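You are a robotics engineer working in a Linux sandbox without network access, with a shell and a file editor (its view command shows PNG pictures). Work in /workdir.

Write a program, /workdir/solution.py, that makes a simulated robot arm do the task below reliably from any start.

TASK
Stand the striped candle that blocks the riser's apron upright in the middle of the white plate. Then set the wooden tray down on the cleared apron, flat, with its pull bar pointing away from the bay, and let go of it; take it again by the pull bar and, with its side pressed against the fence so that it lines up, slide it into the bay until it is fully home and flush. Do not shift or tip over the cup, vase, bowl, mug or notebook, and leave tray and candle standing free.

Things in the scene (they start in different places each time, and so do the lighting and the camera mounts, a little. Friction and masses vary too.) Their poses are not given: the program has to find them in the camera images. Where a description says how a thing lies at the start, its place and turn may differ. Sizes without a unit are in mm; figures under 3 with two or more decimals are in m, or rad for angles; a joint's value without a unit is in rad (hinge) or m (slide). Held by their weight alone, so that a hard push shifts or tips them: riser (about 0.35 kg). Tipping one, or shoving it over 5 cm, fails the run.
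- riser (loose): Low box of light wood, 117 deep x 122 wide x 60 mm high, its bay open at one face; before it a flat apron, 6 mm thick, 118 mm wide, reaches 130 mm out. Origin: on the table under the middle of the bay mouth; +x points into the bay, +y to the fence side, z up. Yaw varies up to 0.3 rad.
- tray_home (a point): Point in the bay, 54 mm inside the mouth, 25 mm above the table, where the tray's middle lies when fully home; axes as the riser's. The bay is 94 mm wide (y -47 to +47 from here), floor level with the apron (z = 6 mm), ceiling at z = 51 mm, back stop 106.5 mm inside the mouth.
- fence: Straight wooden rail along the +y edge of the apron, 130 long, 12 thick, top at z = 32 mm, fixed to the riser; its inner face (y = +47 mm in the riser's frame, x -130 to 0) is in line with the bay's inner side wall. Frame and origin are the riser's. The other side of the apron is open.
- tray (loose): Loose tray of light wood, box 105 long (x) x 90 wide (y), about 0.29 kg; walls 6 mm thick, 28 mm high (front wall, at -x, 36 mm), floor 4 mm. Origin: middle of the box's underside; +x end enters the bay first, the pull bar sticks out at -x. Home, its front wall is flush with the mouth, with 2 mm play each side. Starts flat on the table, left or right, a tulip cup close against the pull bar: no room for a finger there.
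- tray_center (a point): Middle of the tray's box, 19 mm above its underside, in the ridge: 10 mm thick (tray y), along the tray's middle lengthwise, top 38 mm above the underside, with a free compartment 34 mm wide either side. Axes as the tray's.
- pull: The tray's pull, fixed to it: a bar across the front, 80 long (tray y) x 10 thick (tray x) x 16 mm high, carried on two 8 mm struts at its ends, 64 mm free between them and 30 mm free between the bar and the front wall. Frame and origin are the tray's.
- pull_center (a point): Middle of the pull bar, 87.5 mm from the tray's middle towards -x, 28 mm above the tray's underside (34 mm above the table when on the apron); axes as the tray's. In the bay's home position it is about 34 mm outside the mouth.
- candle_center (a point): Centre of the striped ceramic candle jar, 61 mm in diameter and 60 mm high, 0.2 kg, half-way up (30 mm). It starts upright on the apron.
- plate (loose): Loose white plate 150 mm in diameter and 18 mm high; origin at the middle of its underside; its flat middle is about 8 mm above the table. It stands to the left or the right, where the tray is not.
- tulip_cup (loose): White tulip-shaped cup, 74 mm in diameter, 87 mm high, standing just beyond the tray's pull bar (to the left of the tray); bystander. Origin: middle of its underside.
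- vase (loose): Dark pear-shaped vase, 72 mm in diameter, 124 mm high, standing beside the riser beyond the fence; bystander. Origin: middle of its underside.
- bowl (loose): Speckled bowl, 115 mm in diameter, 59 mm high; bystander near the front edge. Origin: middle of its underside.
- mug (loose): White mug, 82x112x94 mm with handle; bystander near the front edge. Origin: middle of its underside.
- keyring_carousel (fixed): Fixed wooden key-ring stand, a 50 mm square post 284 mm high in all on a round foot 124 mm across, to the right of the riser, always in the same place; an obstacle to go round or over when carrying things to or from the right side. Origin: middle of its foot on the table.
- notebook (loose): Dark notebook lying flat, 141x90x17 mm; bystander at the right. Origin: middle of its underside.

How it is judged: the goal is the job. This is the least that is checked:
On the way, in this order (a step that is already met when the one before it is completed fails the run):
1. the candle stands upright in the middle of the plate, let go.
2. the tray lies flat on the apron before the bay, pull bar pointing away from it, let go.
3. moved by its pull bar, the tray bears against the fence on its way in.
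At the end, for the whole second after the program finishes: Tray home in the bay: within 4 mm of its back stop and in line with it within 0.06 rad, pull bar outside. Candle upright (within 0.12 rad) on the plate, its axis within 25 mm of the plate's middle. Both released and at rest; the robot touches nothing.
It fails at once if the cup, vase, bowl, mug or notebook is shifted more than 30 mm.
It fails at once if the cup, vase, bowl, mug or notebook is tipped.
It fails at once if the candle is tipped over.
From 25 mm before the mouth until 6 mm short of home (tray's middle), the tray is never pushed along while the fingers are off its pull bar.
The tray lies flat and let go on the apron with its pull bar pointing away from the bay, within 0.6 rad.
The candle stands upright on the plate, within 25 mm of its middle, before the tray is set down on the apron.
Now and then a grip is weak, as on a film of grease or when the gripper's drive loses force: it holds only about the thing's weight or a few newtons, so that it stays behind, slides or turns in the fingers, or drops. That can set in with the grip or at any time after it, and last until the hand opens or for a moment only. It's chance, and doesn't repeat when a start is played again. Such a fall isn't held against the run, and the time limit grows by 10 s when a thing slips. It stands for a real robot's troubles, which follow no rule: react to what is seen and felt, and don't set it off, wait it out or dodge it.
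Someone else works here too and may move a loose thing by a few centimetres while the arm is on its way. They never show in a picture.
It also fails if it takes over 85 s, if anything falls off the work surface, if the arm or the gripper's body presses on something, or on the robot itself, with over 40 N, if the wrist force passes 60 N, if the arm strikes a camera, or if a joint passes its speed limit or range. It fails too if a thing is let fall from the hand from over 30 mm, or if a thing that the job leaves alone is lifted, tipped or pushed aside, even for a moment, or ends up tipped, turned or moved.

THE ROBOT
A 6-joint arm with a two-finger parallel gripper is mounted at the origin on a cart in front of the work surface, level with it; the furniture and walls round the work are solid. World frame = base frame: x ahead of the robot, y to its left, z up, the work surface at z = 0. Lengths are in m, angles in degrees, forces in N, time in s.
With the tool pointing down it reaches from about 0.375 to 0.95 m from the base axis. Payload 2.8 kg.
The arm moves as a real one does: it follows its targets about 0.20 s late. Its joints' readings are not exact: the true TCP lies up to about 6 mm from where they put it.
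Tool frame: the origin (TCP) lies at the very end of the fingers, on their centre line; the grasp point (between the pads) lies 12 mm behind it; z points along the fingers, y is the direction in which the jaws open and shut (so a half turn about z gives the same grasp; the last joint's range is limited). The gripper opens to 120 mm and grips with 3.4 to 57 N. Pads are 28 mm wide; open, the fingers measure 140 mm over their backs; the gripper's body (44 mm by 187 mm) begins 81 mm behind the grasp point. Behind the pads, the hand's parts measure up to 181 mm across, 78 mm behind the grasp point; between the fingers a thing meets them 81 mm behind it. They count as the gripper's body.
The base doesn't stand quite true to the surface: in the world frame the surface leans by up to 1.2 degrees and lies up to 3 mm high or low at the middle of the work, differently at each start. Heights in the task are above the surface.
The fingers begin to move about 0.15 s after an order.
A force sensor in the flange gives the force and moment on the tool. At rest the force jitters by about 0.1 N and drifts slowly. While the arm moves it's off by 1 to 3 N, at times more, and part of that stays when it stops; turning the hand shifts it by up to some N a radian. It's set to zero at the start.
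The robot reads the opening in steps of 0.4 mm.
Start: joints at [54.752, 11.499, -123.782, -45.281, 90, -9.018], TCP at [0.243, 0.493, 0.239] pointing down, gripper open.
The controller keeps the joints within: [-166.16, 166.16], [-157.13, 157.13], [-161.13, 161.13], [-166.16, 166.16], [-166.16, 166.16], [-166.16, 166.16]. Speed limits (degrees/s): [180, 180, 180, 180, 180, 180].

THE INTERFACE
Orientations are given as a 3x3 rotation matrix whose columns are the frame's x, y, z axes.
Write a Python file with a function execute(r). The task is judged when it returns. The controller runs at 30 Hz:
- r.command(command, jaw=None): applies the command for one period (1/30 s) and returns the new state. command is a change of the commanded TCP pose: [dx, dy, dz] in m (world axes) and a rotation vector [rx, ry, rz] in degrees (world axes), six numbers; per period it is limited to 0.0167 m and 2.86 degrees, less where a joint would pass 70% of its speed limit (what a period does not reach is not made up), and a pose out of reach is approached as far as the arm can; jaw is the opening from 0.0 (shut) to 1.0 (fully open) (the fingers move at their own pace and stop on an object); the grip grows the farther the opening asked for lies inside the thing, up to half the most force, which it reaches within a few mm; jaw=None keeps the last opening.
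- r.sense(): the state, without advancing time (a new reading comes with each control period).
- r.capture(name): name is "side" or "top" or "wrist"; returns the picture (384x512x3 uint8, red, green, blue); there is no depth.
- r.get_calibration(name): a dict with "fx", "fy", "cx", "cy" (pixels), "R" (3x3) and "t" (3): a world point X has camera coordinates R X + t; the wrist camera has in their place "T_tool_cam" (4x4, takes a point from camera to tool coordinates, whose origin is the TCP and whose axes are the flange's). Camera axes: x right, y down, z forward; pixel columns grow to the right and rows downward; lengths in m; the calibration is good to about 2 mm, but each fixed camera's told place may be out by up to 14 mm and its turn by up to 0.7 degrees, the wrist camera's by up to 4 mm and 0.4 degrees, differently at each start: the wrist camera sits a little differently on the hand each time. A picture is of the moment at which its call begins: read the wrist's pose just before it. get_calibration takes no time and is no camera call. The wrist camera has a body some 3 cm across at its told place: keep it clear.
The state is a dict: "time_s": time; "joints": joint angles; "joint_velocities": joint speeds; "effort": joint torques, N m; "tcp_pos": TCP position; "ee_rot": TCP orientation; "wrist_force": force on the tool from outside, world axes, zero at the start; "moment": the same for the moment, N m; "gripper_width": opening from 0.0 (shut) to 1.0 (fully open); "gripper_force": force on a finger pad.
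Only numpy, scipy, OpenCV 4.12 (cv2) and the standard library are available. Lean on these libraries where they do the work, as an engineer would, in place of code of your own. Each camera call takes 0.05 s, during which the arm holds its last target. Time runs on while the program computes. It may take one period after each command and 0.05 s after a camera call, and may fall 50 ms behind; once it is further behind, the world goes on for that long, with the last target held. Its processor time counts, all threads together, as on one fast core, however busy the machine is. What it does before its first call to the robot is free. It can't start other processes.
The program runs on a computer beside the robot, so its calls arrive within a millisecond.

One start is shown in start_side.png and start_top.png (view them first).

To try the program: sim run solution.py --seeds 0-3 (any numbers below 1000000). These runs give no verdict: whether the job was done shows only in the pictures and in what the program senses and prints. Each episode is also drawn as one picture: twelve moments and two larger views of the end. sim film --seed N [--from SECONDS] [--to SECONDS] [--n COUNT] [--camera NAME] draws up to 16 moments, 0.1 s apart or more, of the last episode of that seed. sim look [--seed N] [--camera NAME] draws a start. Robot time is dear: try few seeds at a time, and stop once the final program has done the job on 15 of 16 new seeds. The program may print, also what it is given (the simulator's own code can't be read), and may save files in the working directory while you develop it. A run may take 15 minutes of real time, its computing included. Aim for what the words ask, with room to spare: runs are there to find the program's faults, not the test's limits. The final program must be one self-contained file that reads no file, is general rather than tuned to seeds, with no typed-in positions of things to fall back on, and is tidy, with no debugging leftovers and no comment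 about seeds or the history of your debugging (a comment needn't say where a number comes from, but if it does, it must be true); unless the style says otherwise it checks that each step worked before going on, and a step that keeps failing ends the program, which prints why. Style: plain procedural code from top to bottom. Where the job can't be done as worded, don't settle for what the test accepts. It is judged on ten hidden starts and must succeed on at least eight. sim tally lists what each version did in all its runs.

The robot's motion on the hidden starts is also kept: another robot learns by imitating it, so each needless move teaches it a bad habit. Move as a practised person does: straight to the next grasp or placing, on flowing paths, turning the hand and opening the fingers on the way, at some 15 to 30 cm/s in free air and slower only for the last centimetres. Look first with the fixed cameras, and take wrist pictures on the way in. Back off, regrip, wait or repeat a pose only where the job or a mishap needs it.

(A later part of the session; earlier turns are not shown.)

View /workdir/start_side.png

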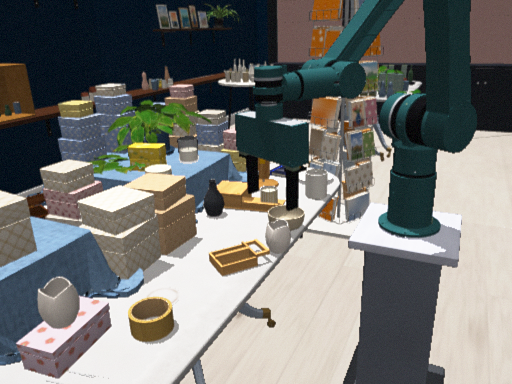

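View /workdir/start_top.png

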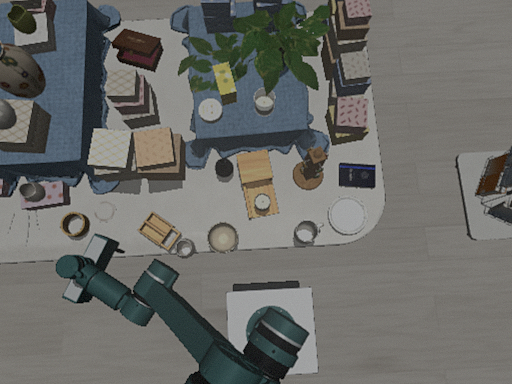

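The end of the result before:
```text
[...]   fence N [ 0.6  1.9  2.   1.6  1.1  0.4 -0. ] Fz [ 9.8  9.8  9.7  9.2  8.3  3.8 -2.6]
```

```bash
cd /workdir && cat -n solution.py | sed -n 1,520p
```

```bash
cd /workdir && cat -n solution.py | sed -n 520,1100p
```

```bash
cd /workdir && cat an.py sm.py wrap.py t7.py ed.py; sim tally | tail -40
```

```text
     1	"""Stand the candle on the plate, set the tray on the apron and slide it home along the fence.
     2	
     3	The overhead camera finds the things; wrist pictures taken on the way in measure them exactly.
     4	Moves are overlapped in one plan of per-period steps, so that the hand flows from one into the next.
     5	"""
     6	import itertools
     7	from types import SimpleNamespace
     8	
     9	import cv2
    10	import numpy as np
    11	from scipy.optimize import least_squares
    12	
    13	cv2.setNumThreads(1)
    14	
    15	
    16	# ---------------------------------------------------------------- shapes
    17	# A shape is a set of boxes (x0, x1, y0, y1, z0, z1 in mm).
    18	# A thing's pose is [x, y, z, yaw, lean about x, lean about y] in m and rad.
    19	
    20	def boxes(*rows):
    21	    return np.array(rows, float).reshape(-1, 3, 2) / 1000
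    22	
    23	
    24	RISER = boxes((0, 117, -61, 61, 51, 60), (0, 117, -61, -47, 0, 60), (0, 117, 47, 61, 0, 60),
    25	              (106.5, 117, -61, 61, 0, 60), (-130, 117, -59, 59, 0, 6), (-130, 0, 47, 59, 0, 32))
    26	TRAY = boxes((-52.5, 52.5, -45, 45, 0, 4), (-52.5, 52.5, -45, -39, 0, 28), (-52.5, 52.5, 39, 45, 0, 28),
    27	             (46.5, 52.5, -45, 45, 0, 28), (-52.5, -46.5, -45, 45, 0, 36), (-46.5, 46.5, -5, 5, 4, 38),
    28	             (-92.5, -82.5, -40, 40, 20, 36), (-82.5, -52.5, -40, -32, 20, 36), (-82.5, -52.5, 32, 40, 20, 36))
    29	CANDLE = boxes((-31, 31, -22, 22, 0, 60), (-22, 22, -31, 31, 0, 60))
    30	TRAY_OUTLINE = np.array([[x, y, 0] for x, w in ((52.5, 45), (-52.5, 45), (-80, 40)) for y in (-w, w)]) / 1000
    31	STAND = boxes((-62, 62, -40, 40, 0, 15), (-40, 40, -62, 62, 0, 15), (-35, 35, -35, 35, 0, 284))
    32	
    33	CANDLE_HEIGHT = 0.060
    34	CANDLE_RIM = 0.0294                     # radius of the jar's bright rim
    35	WAX_RADIUS = 0.0277
    36	WAX_DEPTH = 0.0098                      # of the wax below the rim
    37	PLATE_RING = 0.0638                     # radius of the blue line on the plate
    38	PLATE_DIP = 0.006                       # the plate's middle lies this far below that line
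    39	APRON_TOP = 0.006
    40	FENCE_FACE = 0.047
    41	TRAY_HALF_WIDTH = 0.045
    42	HOME_X = 0.054
    43	FAR = 9.0                               # depth of a ray that meets nothing
    44	
    45	START_POSE = (0.243, 0.493, 0.239, np.radians(54.752 + 9.018))
    46	ARM_OFFSET = 0.086                      # the TCP lies this far beside the arm's plane
    47	WRIST_LINK, FOLDED_ARM, FOLD_HEIGHT = 0.200, 0.141, 0.090       # these set the arm's inner reach
    48	LAST_JOINT = np.radians(164)
    49	FULL_OPENING = 0.120
    50	FLANGE_TO_PADS = 0.18
    51	HAND_DISCS = [(0.074, -0.006, 0.017), (0, 0.072, 0.026), (0, -0.072, 0.026)]    # camera and body: x, y, radius
    52	RATE = 30
    53	
    54	RIDGE_GRASP = (-0.010, 0, 0.016)        # fingertips in the tray's frame, near its point of balance
    55	PULL_GRASP = (-0.0875, 0, 0.016)
    56	PULL_OPENING = 0.026
    57	CANDLE_GRASP_DEPTH = 0.024              # fingertips below the rim, which keeps them above the fence
    58	SPEED = 0.27
    59	TURN_SPEED = np.radians(78)
    60	CARRY_HEIGHT = 0.140                    # whatever hangs lowest clears the vase
    61	STAND_ROOM = 0.070                      # kept free round the axis of the key-ring stand
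    62	FENCE_FORCE = 1.5
    63	FIRM_GRIP = 15.0
    64	TRIES = 6
    65	
    66	
    67	class Mishap(Exception):
    68	    """A step did not work out and has to be tried again."""
    69	
    70	
    71	def hand_shape(opening):
    72	    """Fingers and body in the tool frame, a little oversize."""
    73	    w = opening * 500
    74	    return boxes((-14, 16, w - 4, w + 16, -45, 4), (-14, 16, -w - 16, -w + 4, -45, 4),
    75	                 (-17, 17, w - 3, w + 22, -95, -45), (-17, 17, -w - 22, -w + 3, -95, -45),
    76	                 (-26, 26, -100, 100, -150, -92))
    77	
    78	
    79	def turn(yaw):
    80	    return cv2.Rodrigues(np.array([0.0, 0.0, yaw]))[0]
    81	
    82	
    83	def frame(pose):
    84	    return cv2.Rodrigues(np.array([pose[4], pose[5], 0.0]))[0] @ turn(pose[3]), pose[:3]
    85	
    86	
    87	def point(pose, local):
    88	    R, p = frame(pose)
    89	    return np.asarray(local) @ R.T + p
    90	
    91	
    92	def wrap(angle):
    93	    return (angle + np.pi) % (2 * np.pi) - np.pi
    94	
    95	
    96	# ---------------------------------------------------------------- seeing
    97	
    98	def make_view(image, c, R, t, hand=()):
    99	    """A picture's log brightness and its yellowness over the table's, which shadows leave alone, with its camera."""
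   100	    red, green, blue = cv2.split(cv2.log(cv2.GaussianBlur(image.astype(np.float32), (3, 3), 0.6) + 4))
   101	    light, yellow = (red + green + blue) / 3, (red + green) / 2 - blue
   102	    some_light, some_yellow = light[::4, ::4], yellow[::4, ::4]
   103	    table = np.percentile(some_yellow[(some_light >= np.median(some_light)) & (some_yellow > -0.15)], 25)
   104	    yellow = yellow - table
   105	    return SimpleNamespace(K=np.array([[c["fx"], 0, c["cx"]], [0, c["fy"], c["cy"]], [0, 0, 1]]),
   106	                           R=R, t=t, eye=-R.T @ t, light=light, yellow=yellow, hand=list(hand),
   107	                           wood=np.clip((yellow - 0.1) / 0.35, 0, 1).astype(np.float32))
   108	
   109	
   110	def project(view, points):
   111	    q = (points @ view.R.T + view.t) @ view.K.T
   112	    return q[..., :2] / np.maximum(q[..., 2:], 1e-3)
   113	
   114	
   115	def sample(channel, pixels):
   116	    return cv2.remap(channel, pixels.astype(np.float32), None, cv2.INTER_LINEAR, borderMode=cv2.BORDER_REPLICATE)
   117	
   118	
   119	def corners(shape):
   120	    return np.array([list(itertools.product(*box)) for box in shape])
   121	
   122	
   123	def uncovered(view, solids):
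   124	    """Mask of the picture that the hand and the given solids leave free."""
   125	    mask = np.ones(view.light.shape, np.float32)
   126	    for shape, R, p in view.hand + list(solids):
   127	        for pixels in project(view, corners(shape) @ R.T + p):
   128	            cv2.fillConvexPoly(mask, cv2.convexHull(np.clip(pixels, -9000, 9000).astype(np.int32)), 0)
   129	    return mask
   130	
   131	
   132	def in_sight(free, pixels):
   133	    middle = np.array(free.shape[::-1]) / 2
   134	    return (sample(free, pixels[None])[0] > 0.9) & (abs(pixels - middle) < middle - 6).all(1)
   135	
   136	
   137	def from_above(view, channel, centre, half, cell):
   138	    """Resample a channel on a level grid round centre; columns run along x, rows along y."""
   139	    n = np.round(np.asarray(half) / cell).astype(int)
   140	    grid = np.array([[cell, 0, centre[0] - n[0] * cell], [0, cell, centre[1] - n[1] * cell], [0, 0, centre[2]]])
   141	    H = view.K @ (view.R @ grid + np.outer(view.t, [0, 0, 1]))
   142	    return cv2.warpPerspective(channel, H, tuple(2 * n + 1), flags=cv2.INTER_LINEAR | cv2.WARP_INVERSE_MAP)
   143	
   144	
   145	def peak(scores, cell):
   146	    """Best score of a map and its offset from the map's middle; among equals the nearest wins."""
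   147	    y, x = ((np.arange(n) - (n - 1) / 2) * cell for n in scores.shape)
   148	    _, best, _, (column, row) = cv2.minMaxLoc(scores - 0.15 * np.hypot(x, y[:, None]))
   149	    return best, np.array([x[column], y[row]])
   150	
   151	
   152	def search_wood(view, shape, guess, reach, yaws, hidden=(), cell=0.004):
   153	    """Match a wooden shape's outline within reach (x, y) of guess. Returns score and pose."""
   154	    centre = guess[:3] + [0, 0, 0.03]
   155	    n = int(np.linalg.norm(corners(shape)[..., :2], axis=-1).max() / cell) + 10
   156	    half = np.asarray(reach) + n * cell
   157	    free = from_above(view, uncovered(view, hidden), centre, half, cell)
   158	    wood = (from_above(view, view.wood, centre, half, cell) - 0.5) * free
   159	    found = []
   160	    for yaw in yaws:
   161	        rays = corners(shape) @ turn(yaw).T + guess[:3] - view.eye
   162	        level = (view.eye - centre + rays * (centre[2] - view.eye[2]) / rays[..., 2:])[..., :2]
   163	        inside = np.zeros((2 * n + 1, 2 * n + 1), np.float32)
   164	        for box in level:
   165	            cv2.fillConvexPoly(inside, cv2.convexHull(((box / cell + n) * 16).astype(np.int32)), 1, shift=4)
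   166	        band = cv2.dilate(inside, np.ones((9, 9))) - inside
   167	        score, shift = peak(cv2.matchTemplate(wood, inside / inside.sum() - band / band.sum(), cv2.TM_CCORR), cell)
   168	        found.append((score, np.r_[guess[:2] + shift, guess[2], yaw, guess[4:]]))
   169	    return max(found, key=lambda item: item[0])
   170	
   171	
   172	def slope(channel, faint=0.05):
   173	    """Gradient as a complex number, levelled off so that faint edges count nearly as much as strong ones."""
   174	    smooth = cv2.GaussianBlur(channel, (5, 5), 0.8)
   175	    gradient = cv2.Sobel(smooth, -1, 1, 0) + 1j * cv2.Sobel(smooth, -1, 0, 1)
   176	    return gradient / np.hypot(abs(gradient), faint)
   177	
   178	
   179	def correlate(field, kernel):
   180	    return cv2.matchTemplate(*(np.dstack([a.real, a.imag]).astype(np.float32) for a in (field, kernel)), cv2.TM_CCORR)
   181	
   182	
   183	def search_ring(view, centre, reach, radius, width, inside=None, hidden=(), cell=0.002):
   184	    """Find a level rim within reach (x, y) of centre, with "white" or "wax" inside. Returns score and centre."""
   185	    n = int((radius + 2 * width) / cell) + 1
   186	    half = np.asarray(reach) + n * cell
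   187	    free = cv2.erode(from_above(view, uncovered(view, hidden), centre, half, cell), np.ones((5, 5)))
   188	    light, yellow = (from_above(view, channel, centre, half, cell) for channel in (view.light, view.yellow))
   189	    y, x = np.mgrid[-n:n + 1, -n:n + 1] * cell
   190	    rim = np.exp(-0.5 * ((np.hypot(x, y) - radius) / width) ** 2)
   191	    disc = np.hypot(x, y) < radius - 2 * width
   192	    rim, disc, outward = rim / rim.sum(), disc / disc.sum(), np.exp(1j * np.arctan2(y, x))
   193	    tint = slope(yellow) * free
   194	    scores = correlate(slope(light) ** 2 * free + tint ** 2, rim * outward ** 2)
   195	    if inside == "wax":
   196	        pale = cv2.dilate(yellow, np.ones((5, 5))) < 0.33
   197	        scores -= 2 * correlate(tint * pale, rim * outward) + 2 * correlate(abs(tint) ** 2 + ~pale * free, disc)
   198	    if inside == "white":
   199	        coloured = np.maximum(np.clip((abs(yellow) - 0.1) / 0.1, 0, 1), light < np.median(light) - 1)
   200	        scores -= correlate(coloured * free, disc)
   201	    score, shift = peak(scores, cell)
   202	    return score, centre + np.r_[shift, 0]
   203	
   204	
   205	def edge_points(shape):
   206	    """Points every 6 mm along the edges of a shape's boxes, and the edges' directions."""
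   207	    points, along = [], []
   208	    for box, axis in itertools.product(shape, range(3)):
   209	        count = int((box[axis, 1] - box[axis, 0]) / 0.006)
   210	        spans = list(box)
   211	        spans[axis] = np.linspace(*box[axis], 2 * count + 1)[1::2]
   212	        points += itertools.product(*spans)
   213	        along += [np.eye(3)[axis]] * (4 * count)
   214	    return np.array(points), np.array(along)
   215	
   216	
   217	def cast(view, pixels, shape, R, p):
   218	    """Depth at which the rays through pixels meet a solid, and the axis of the face they meet."""
   219	    rays = np.c_[pixels, np.ones(len(pixels))] @ (np.linalg.inv(view.K).T @ view.R @ R)
   220	    bounds = (shape - ((view.eye - p) @ R)[:, None]).transpose(2, 1, 0)[..., None] / rays.T[:, None]
   221	    near, far = np.minimum(*bounds), np.maximum(*bounds).min(0)
   222	    depth = near.max(0)
   223	    depth[depth > far] = FAR
   224	    first, each = depth.argmin(0), np.arange(len(pixels))
   225	    return depth[first, each], near[:, first, each].argmax(0)
   226	
   227	
   228	def facing_edges(view, shape, pose, wood):
   229	    """A shape's edge points that face the camera: points, directions, normals in the picture, which are outline."""
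   230	    points, along = edge_points(shape)
   231	    R, p = frame(pose)
   232	    world = points @ R.T + p
   233	    pixels = project(view, world)
   234	    tangent = project(view, world + 0.001 * along @ R.T) - pixels
   235	    normal = tangent[:, ::-1] * [1, -1] / np.linalg.norm(tangent, axis=1)[:, None]
   236	    (left, left_face), (right, right_face) = (cast(view, pixels + side * normal, shape, R, p) for side in (-0.3, 0.3))
   237	    own = world @ view.R[2] + view.t[2]
   238	    keep = (abs(np.minimum(left, right) - own) < 0.002) & ((left_face != right_face) | (abs(left - right) > 0.004))
   239	    outline = np.maximum(left, right) >= FAR
   240	    normal[left > right] *= -1
   241	    points, along, normal, outline, pixels, own = (a[keep] for a in (points, along, normal, outline, pixels, own))
   242	    keep = np.ones(len(points), bool)
   243	    for solid in wood:
   244	        keep &= cast(view, pixels, *solid)[0] > own - 0.002
   245	        outline &= cast(view, pixels + 3 * normal, *solid)[0] >= FAR
   246	    return points[keep], along[keep], normal[keep], outline[keep]
   247	
   248	
   249	def visible_edges(view, shape, pose, wood, hidden):
   250	    points, _, normal, outline = facing_edges(view, shape, pose, wood)
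   251	    keep = in_sight(uncovered(view, hidden), project(view, point(pose, points)))
   252	    return points[keep], normal[keep], outline[keep]
   253	
   254	
   255	def search_edges(view, shape, guess, reach, yaws, wood, hidden, cell=0.003):
   256	    """Match a wooden shape's level edges within reach of guess; this also works against other wood.
   257	
   258	    Returns the best score, by how much it beats those close to guess, and its pose."""
   259	    n, size = int(reach / cell), int(np.linalg.norm(corners(shape)[..., :2], axis=-1).max() / cell) + 2
   260	    points, along, _, _ = facing_edges(view, shape, guess, wood)
   261	    points, along = points[along[:, 2] == 0][::2], along[along[:, 2] == 0][::2]
   262	    heights, level = np.unique(np.round(points[:, 2] / 0.012 + 0.01) * 0.012, return_inverse=True)
   263	    free, maps, patch = uncovered(view, hidden), [], np.ones((3, 3))
   264	    for height in heights:
   265	        centre, half = guess[:3] + [0, 0, height], [(n + size) * cell] * 2
   266	        shown, light, yellow, wooden = (from_above(view, channel, centre, half, cell)
   267	                                        for channel in (free, view.light, view.yellow, view.wood))
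   268	        edges = (slope(light, 0.3) ** 2 + slope(yellow, 0.3) ** 2) * cv2.dilate(wooden, patch)
   269	        lengthwise = (edges * np.exp(-2j * guess[3])).real.astype(np.float32)
   270	        maps.append([(np.clip(sign * lengthwise, 0, 1) - 0.4) * cv2.erode(shown, patch) for sign in (-1, 1)])
   271	    windows = np.lib.stride_tricks.sliding_window_view(np.array(maps), (2 * n + 1, 2 * n + 1), axis=(2, 3))
   272	    found, at_guess = [], 0.0
   273	    for yaw in yaws:
   274	        column, row, _ = np.round(points @ turn(yaw).T / cell).astype(int).T + size
   275	        scores = windows[level, along[:, 1].astype(int), row, column].mean(0)
   276	        score, shift = peak(scores, cell)
   277	        found.append((score, np.r_[guess[:2] + shift, guess[2], yaw, guess[4:]]))
   278	        if abs(yaw - guess[3]) < 0.01:
   279	            at_guess = scores[n - 2:n + 3, n - 2:n + 3].max()
   280	    score, pose = max(found, key=lambda item: item[0])
   281	    return score, score - at_guess, pose
   282	
   283	
   284	def crest(strength, offsets):
   285	    """Place and height of the best response on each search line, nearer ones preferred."""
   286	    at = (strength * np.exp(-0.5 * (offsets / offsets[-1]) ** 2))[:, 1:-1].argmax(1) + 1
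   287	    a, b, c = (strength[np.arange(len(at)), at + i] for i in (-1, 0, 1))
   288	    return offsets[at] + np.clip(0.25 * (c - a) / np.maximum(2 * b - a - c, 1e-6), -0.5, 0.5), b
   289	
   290	
   291	def solve_pose(view, points, normal, seen, weight, scale, pose, guess, spread):
   292	    """Robust pose that puts points on the edges seen; spread is how far guess may be out. Also the misses."""
   293	    def misses(u):
   294	        return (project(view, point(guess + u * spread, points)) * normal).sum(1) - seen
   295	
   296	    def residuals(u):
   297	        miss = misses(u)
   298	        return np.r_[weight * scale * np.sign(miss) * np.sqrt(np.log1p((miss / scale) ** 2)), u]
   299	
   300	    u = least_squares(residuals, (pose - guess) / spread, method="lm", ftol=1e-3, max_nfev=60).x
   301	    return guess + u * spread, misses(u)
   302	
   303	
   304	def fit_edges(arm, view, shape, guess, spread, wood=(), hidden=(), spans=(8, 4, 2)):
   305	    """Refine a wooden thing's pose on its edges, with other wood or hiding solids in the picture.
   306	
   307	    Returns the share of its edges found in place, and the pose."""
   308	    pose = guess
   309	    for span in spans:
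   310	        points, normal, outline = visible_edges(view, shape, pose, wood, hidden)
   311	        if len(points) < 25:
   312	            return 0.0, guess
   313	        pixels = project(view, point(pose, points))
   314	        offsets = np.arange(-span, span + 0.1, 0.5)
   315	        lines, across = pixels[:, None] + offsets[:, None] * normal[:, None], 0.5 * normal[:, None]
   316	        fall, shade = (sample(c, lines - across) - sample(c, lines + across) for c in (view.yellow, view.light))
   317	        fall *= sample(view.wood, lines + 5 * across) < 0.7
   318	        shift, strength = crest(np.where(outline[:, None], fall, abs(shade)), offsets)
   319	        seen = (pixels * normal).sum(1) + shift + 0.8 * outline        # rounded edges show a little inside
   320	        weight = np.where(outline, 1.0, 0.6 if span <= 4 else 0.3) * (strength > 0.035)
   321	        pose, misses = solve_pose(view, points, normal, seen, weight, max(span / 6, 0.5), pose, guess, spread)
   322	        step(arm)
   323	    return np.average((abs(misses) < 1.3) & (weight > 0), weights=np.where(outline, 1.0, 0.3)), pose
   324	
   325	
   326	def bright_line(view, across):
   327	    return across(view.light, 0) - np.maximum(across(view.light, -2.5), across(view.light, 2.5))
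   328	
   329	
   330	def dark_line(view, across):
   331	    return np.minimum(across(view.light, -2.5), across(view.light, 2.5)) - across(view.light, 0)
   332	
   333	
   334	def wax_edge(view, across):
   335	    inner = across(view.yellow, -1)
   336	    return (inner - across(view.yellow, 1)) * (inner < 0.33)
   337	
   338	
   339	def fit_circles(view, centre, circles, hidden=(), spans=(6, 3)):
   340	    """Refine the centre of a round thing from its circles, each given as radius, depth below centre and look.
   341	
   342	    Returns the largest share that was found of any circle, and the centre."""
   343	    angles = np.linspace(0, 2 * np.pi, 72, endpoint=False)
   344	    spokes = np.c_[np.cos(angles), np.sin(angles), 0 * angles]
   345	    free = uncovered(view, hidden)
   346	    pose = guess = np.r_[centre, 0, 0, 0]
   347	    for span in spans:
   348	        offsets, parts = np.arange(-span, span + 0.1, 0.5), []
   349	        for radius, depth, look in circles:
   350	            points = radius * spokes
   351	            far_side = spokes @ (view.eye - pose[:3]) < radius
   352	            points[far_side, 2] = -depth            # on the near side the rim stands before a sunken circle
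   353	            pixels = project(view, point(pose, points))
   354	            normal = project(view, point(pose, points + 0.001 * spokes)) - pixels
   355	            normal /= np.linalg.norm(normal, axis=1)[:, None]
   356	            lines = pixels[:, None] + offsets[:, None] * normal[:, None]
   357	            shift, strength = crest(look(view, lambda c, side: sample(c, lines + side * normal[:, None])), offsets)
   358	            parts.append((points, normal, (pixels * normal).sum(1) + shift, strength > 0.03, in_sight(free, pixels)))
   359	        points, normal, seen, found, shown = map(np.concatenate, zip(*parts))
   360	        pose, misses = solve_pose(view, points, normal, seen, found & shown, span / 5, pose, guess,
   361	                                  np.array([0.02, 0.02, 0.02, 0.01, 0.02, 0.02]))
   362	    hits, shown = (flags.reshape(len(circles), -1).sum(1) for flags in (found & shown & (abs(misses) < 1.2), shown))
   363	    return (hits / np.maximum(shown, 40)).max(), pose[:3]
   364	
   365	
   366	def overhead_view(arm):
   367	    c = arm.robot.get_calibration("top")
   368	    return make_view(arm.robot.capture("top"), c, np.array(c["R"]), np.array(c["t"]))
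   369	
   370	
   371	def wrist_view(arm):
   372	    """A wrist picture; view.pose is the hand's [x, y, z, heading] at that moment."""
   373	    state = arm.state = arm.robot.sense()
   374	    image = arm.robot.capture("wrist")
   375	    c = arm.robot.get_calibration("wrist")
   376	    mount, tool, tcp = np.array(c["T_tool_cam"]), state["ee_rot"], state["tcp_pos"]
   377	    R, pose = (tool @ mount[:3, :3]).T, hand_pose(arm)
   378	    view = make_view(image, c, R, -R @ (tcp + tool @ mount[:3, 3]), [(hand_shape(opening(arm)), tool, tcp)])
   379	    view.pose = pose
   380	    step(arm)
   381	    return view
   382	
   383	
   384	def see_wood(arm, view, shape, guess, wood=(), hidden=(), reach=0.06, swing=0.35, least=0.6):
   385	    """Pose of the riser or the tray, which may have been moved since guess; None if it is not made out."""
   386	    count = round(swing / 0.07)
   387	    on_top = list(hidden) + list(wood if shape is RISER else ())
   388	    _, gain, coarse = search_edges(view, shape, guess, reach, guess[3] + 0.07 * np.arange(-count, count + 1), wood, on_top)
   389	    step(arm)
   390	    spread = np.array([0.005, 0.005, 0.006, 0.05, 0.008, 0.008])
   391	    spans = (round(2.4 / (view.eye[2] - guess[2])), 4, 2)
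   392	    share, pose = fit_edges(arm, view, shape, guess, spread, wood, hidden, spans)
   393	    if share < 0.7 or gain > 0.02:
   394	        moved_share, moved = fit_edges(arm, view, shape, coarse, spread, wood, hidden, spans)
   395	        if moved_share > max(share + 0.1, least + 0.1):
   396	            return moved
   397	    return pose if share > least else None
   398	
   399	
   400	def see_held_tray(arm, view, riser):
   401	    """Pose of the tray in hand, where it may have slid or tilted; or None."""
   402	    wood, spread = [(RISER, *frame(riser))], np.array([0.004, 0.004, 0.005, 0.03, 0.05, 0.05])
   403	    share, pose = fit_edges(arm, view, TRAY, held_pose(arm, view.pose), spread, wood, spans=(10, 4, 2))
   404	    if share < 0.75:
   405	        again = fit_edges(arm, view, TRAY, pose, 3 * spread, wood, spans=(28, 18, 10, 4, 2))
   406	        share, pose = max((share, pose), again, key=lambda item: item[0])
   407	    return pose if share > 0.55 else None
   408	
   409	
   410	def see_fallen_tray(arm, view, guess, riser):
   411	    """Pose of the tray when it may lie anywhere near guess, turned any way and somewhat tilted; or None."""
   412	    def best_near(pose, reach):
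   413	        step(arm)
   414	        return search_edges(view, TRAY, pose, reach, pose[3] + np.array([-0.14, -0.07, 0, 0.07, 0.14]), wood, ())
   415	
   416	    wood, spread = [(RISER, *frame(riser))], np.array([0.008, 0.008, 0.015, 0.08, 0.1, 0.1])
   417	    rough = sorted((best_near(guess + [0, 0, 0, angle, 0, 0], 0.15) for angle in np.radians(np.arange(0, 360, 20))),
   418	                   key=lambda item: -item[0])
   419	    starts = [guess] + [best_near(pose, 0.015)[2] for _, _, pose in rough[:4]]
   420	    share, pose = max((fit_edges(arm, view, TRAY, start, spread, wood, spans=(10, 7, 4, 2)) for start in starts),
   421	                      key=lambda item: item[0])
   422	    return pose if share > 0.78 else None
   423	
   424	
   425	def fit_candle(view, guess, spans=(8, 4, 2)):
   426	    return fit_circles(view, guess, [(CANDLE_RIM, 0, bright_line), (WAX_RADIUS, WAX_DEPTH, wax_edge)], spans=spans)
   427	
   428	
   429	def see_candle(arm, view, guess, reach=0.06):
   430	    """Middle of the upright candle's rim, or None."""
   431	    _, coarse = search_ring(view, guess, (reach, reach), 0.0265, 0.002, "wax", cell=0.0015)
   432	    step(arm)
   433	    share, rim = fit_candle(view, coarse)
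   434	    step(arm)
   435	    return rim if share > 0.5 and abs(rim[2] - guess[2]) < 0.02 else None
   436	
   437	
   438	def see_plate(arm, view, guess, hidden, reach=0.06):
   439	    """Middle of the plate's blue line, or None."""
   440	    _, coarse = search_ring(view, guess, (reach, reach), 0.069, 0.005, "white", hidden)
   441	    step(arm)
   442	    share, ring = fit_circles(view, coarse, [(PLATE_RING, 0, dark_line)], hidden, spans=(7, 4, 2))
   443	    step(arm)
   444	    return ring if share > 0.5 and abs(ring[2] - guess[2]) < 0.018 else None
   445	
   446	
   447	def survey(arm):
   448	    """Find the riser, candle, tray, plate and key-ring stand from above, anywhere in the arm's work area."""
   449	    view = overhead_view(arm)
   450	    ahead = np.array([0.57, 0, 0, 0, 0, 0])
   451	    score, riser = search_wood(view, RISER, ahead, (0.14, 0.2), np.arange(-0.4, 0.41, 0.08))
   452	    if score < 0.25:
   453	        raise Mishap("the riser is not to be seen")
   454	    _, candle = search_ring(view, point(riser, [-0.07, 0, APRON_TOP + CANDLE_HEIGHT]), (0.05, 0.05), CANDLE_RIM, 0.003)
   455	    _, stand = search_ring(view, point(riser * [1, 1, 1, 0, 0, 0], [0, -0.23, 0.012]), (0.12, 0.14), 0.062, 0.003)
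   456	    tray = survey_tray(view, riser, stand[:2])
   457	    side = -1 if tray[1] > riser[1] else 1
   458	    score, plate = search_ring(view, np.array([0.44, 0.34 * side, 0.014]), (0.13, 0.24), 0.071, 0.004, "white")
   459	    if score < 0.2:
   460	        raise Mishap("the plate is not to be seen")
   461	    return SimpleNamespace(riser=riser, candle=candle, tray=tray, plate=plate, stand=stand[:2])
   462	
   463	
   464	def survey_tray(view, riser, stand):
   465	    hidden = [(RISER, *frame(riser)), (STAND, np.eye(3), np.r_[stand, 0])]
   466	    _, rough = max((search_wood(view, TRAY, np.array([0.44, y, 0, 0, 0, 0]), (0.13, 0.26),
   467	                                np.radians(np.arange(0, 360, 15)), hidden, cell=0.005) for y in (-0.25, 0.35)),
   468	                   key=lambda item: item[0])
   469	    score, tray = search_wood(view, TRAY, rough, (0.012, 0.012), rough[3] + np.radians(np.arange(-10, 11, 2)),
   470	                              hidden, cell=0.002)
   471	    if score < 0.25:
   472	        raise Mishap("the tray is not to be seen")
   473	    return tray
   474	
   475	
   476	# ---------------------------------------------------------------- moving
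   477	# The hand always points down; its pose is [x, y, z, heading], heading being the way the tool's x axis points.
   478	# arm.pose is the present target and arm.plan the steps still to come; arm.held is the thickness of the thing
   479	# in hand (0 if none) and arm.load its pose relative to the hand.
   480	
   481	def opening(arm):
   482	    return arm.state["gripper_width"] * FULL_OPENING
   483	
   484	
   485	def hand_pose(arm):
   486	    """The hand's pose as the joints read it."""
   487	    tool = arm.state["ee_rot"]
   488	    return np.r_[arm.state["tcp_pos"], arm.pose[3] + wrap(np.arctan2(tool[1, 0], tool[0, 0]) - arm.pose[3])]
   489	
   490	
   491	def planned(arm):
   492	    return arm.pose + arm.plan.sum(0)
   493	
   494	
   495	def felt(arm, periods):
   496	    """Force and moment on the tool, averaged over the last periods."""
   497	    return np.mean(arm.felt[-periods:], axis=0)
   498	
   499	
   500	def reachable(pose):
   501	    """The pose moved out, if need be, from the base to where the folded elbow lets the hand be."""
   502	    ahead = WRIST_LINK + np.sqrt(max(FOLDED_ARM ** 2 - (pose[2] - FOLD_HEIGHT) ** 2, 0))
   503	    return np.r_[pose[:2] * max(np.hypot(ahead, ARM_OFFSET) / np.hypot(*pose[:2]), 1), pose[2:]]
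   504	
   505	
   506	def step(arm):
   507	    """Carry out one period of the plan, and notice if the thing in hand is gone."""
   508	    target, arm.plan = arm.pose + arm.plan[:1].sum(0), arm.plan[1:]
   509	    if arm.comply:
   510	        target += arm.comply()
   511	    move = reachable(target) - arm.sent
   512	    move /= max(np.linalg.norm(move[:3]) / 0.016, abs(move[3]) / np.radians(2.7), 1)      # the rest is made up later
   513	    arm.pose, arm.sent = target, arm.sent + move
   514	    arm.state = arm.robot.command([*move[:3], 0, 0, np.degrees(move[3])], arm.jaw / FULL_OPENING)
   515	    arm.felt.append(np.r_[arm.state["wrist_force"], arm.state["moment"]])
   516	    if arm.held and opening(arm) < 0.6 * arm.held:
   517	        arm.held = 0.0
   518	        raise Mishap("it slipped out of the fingers")
   519	
   520
```

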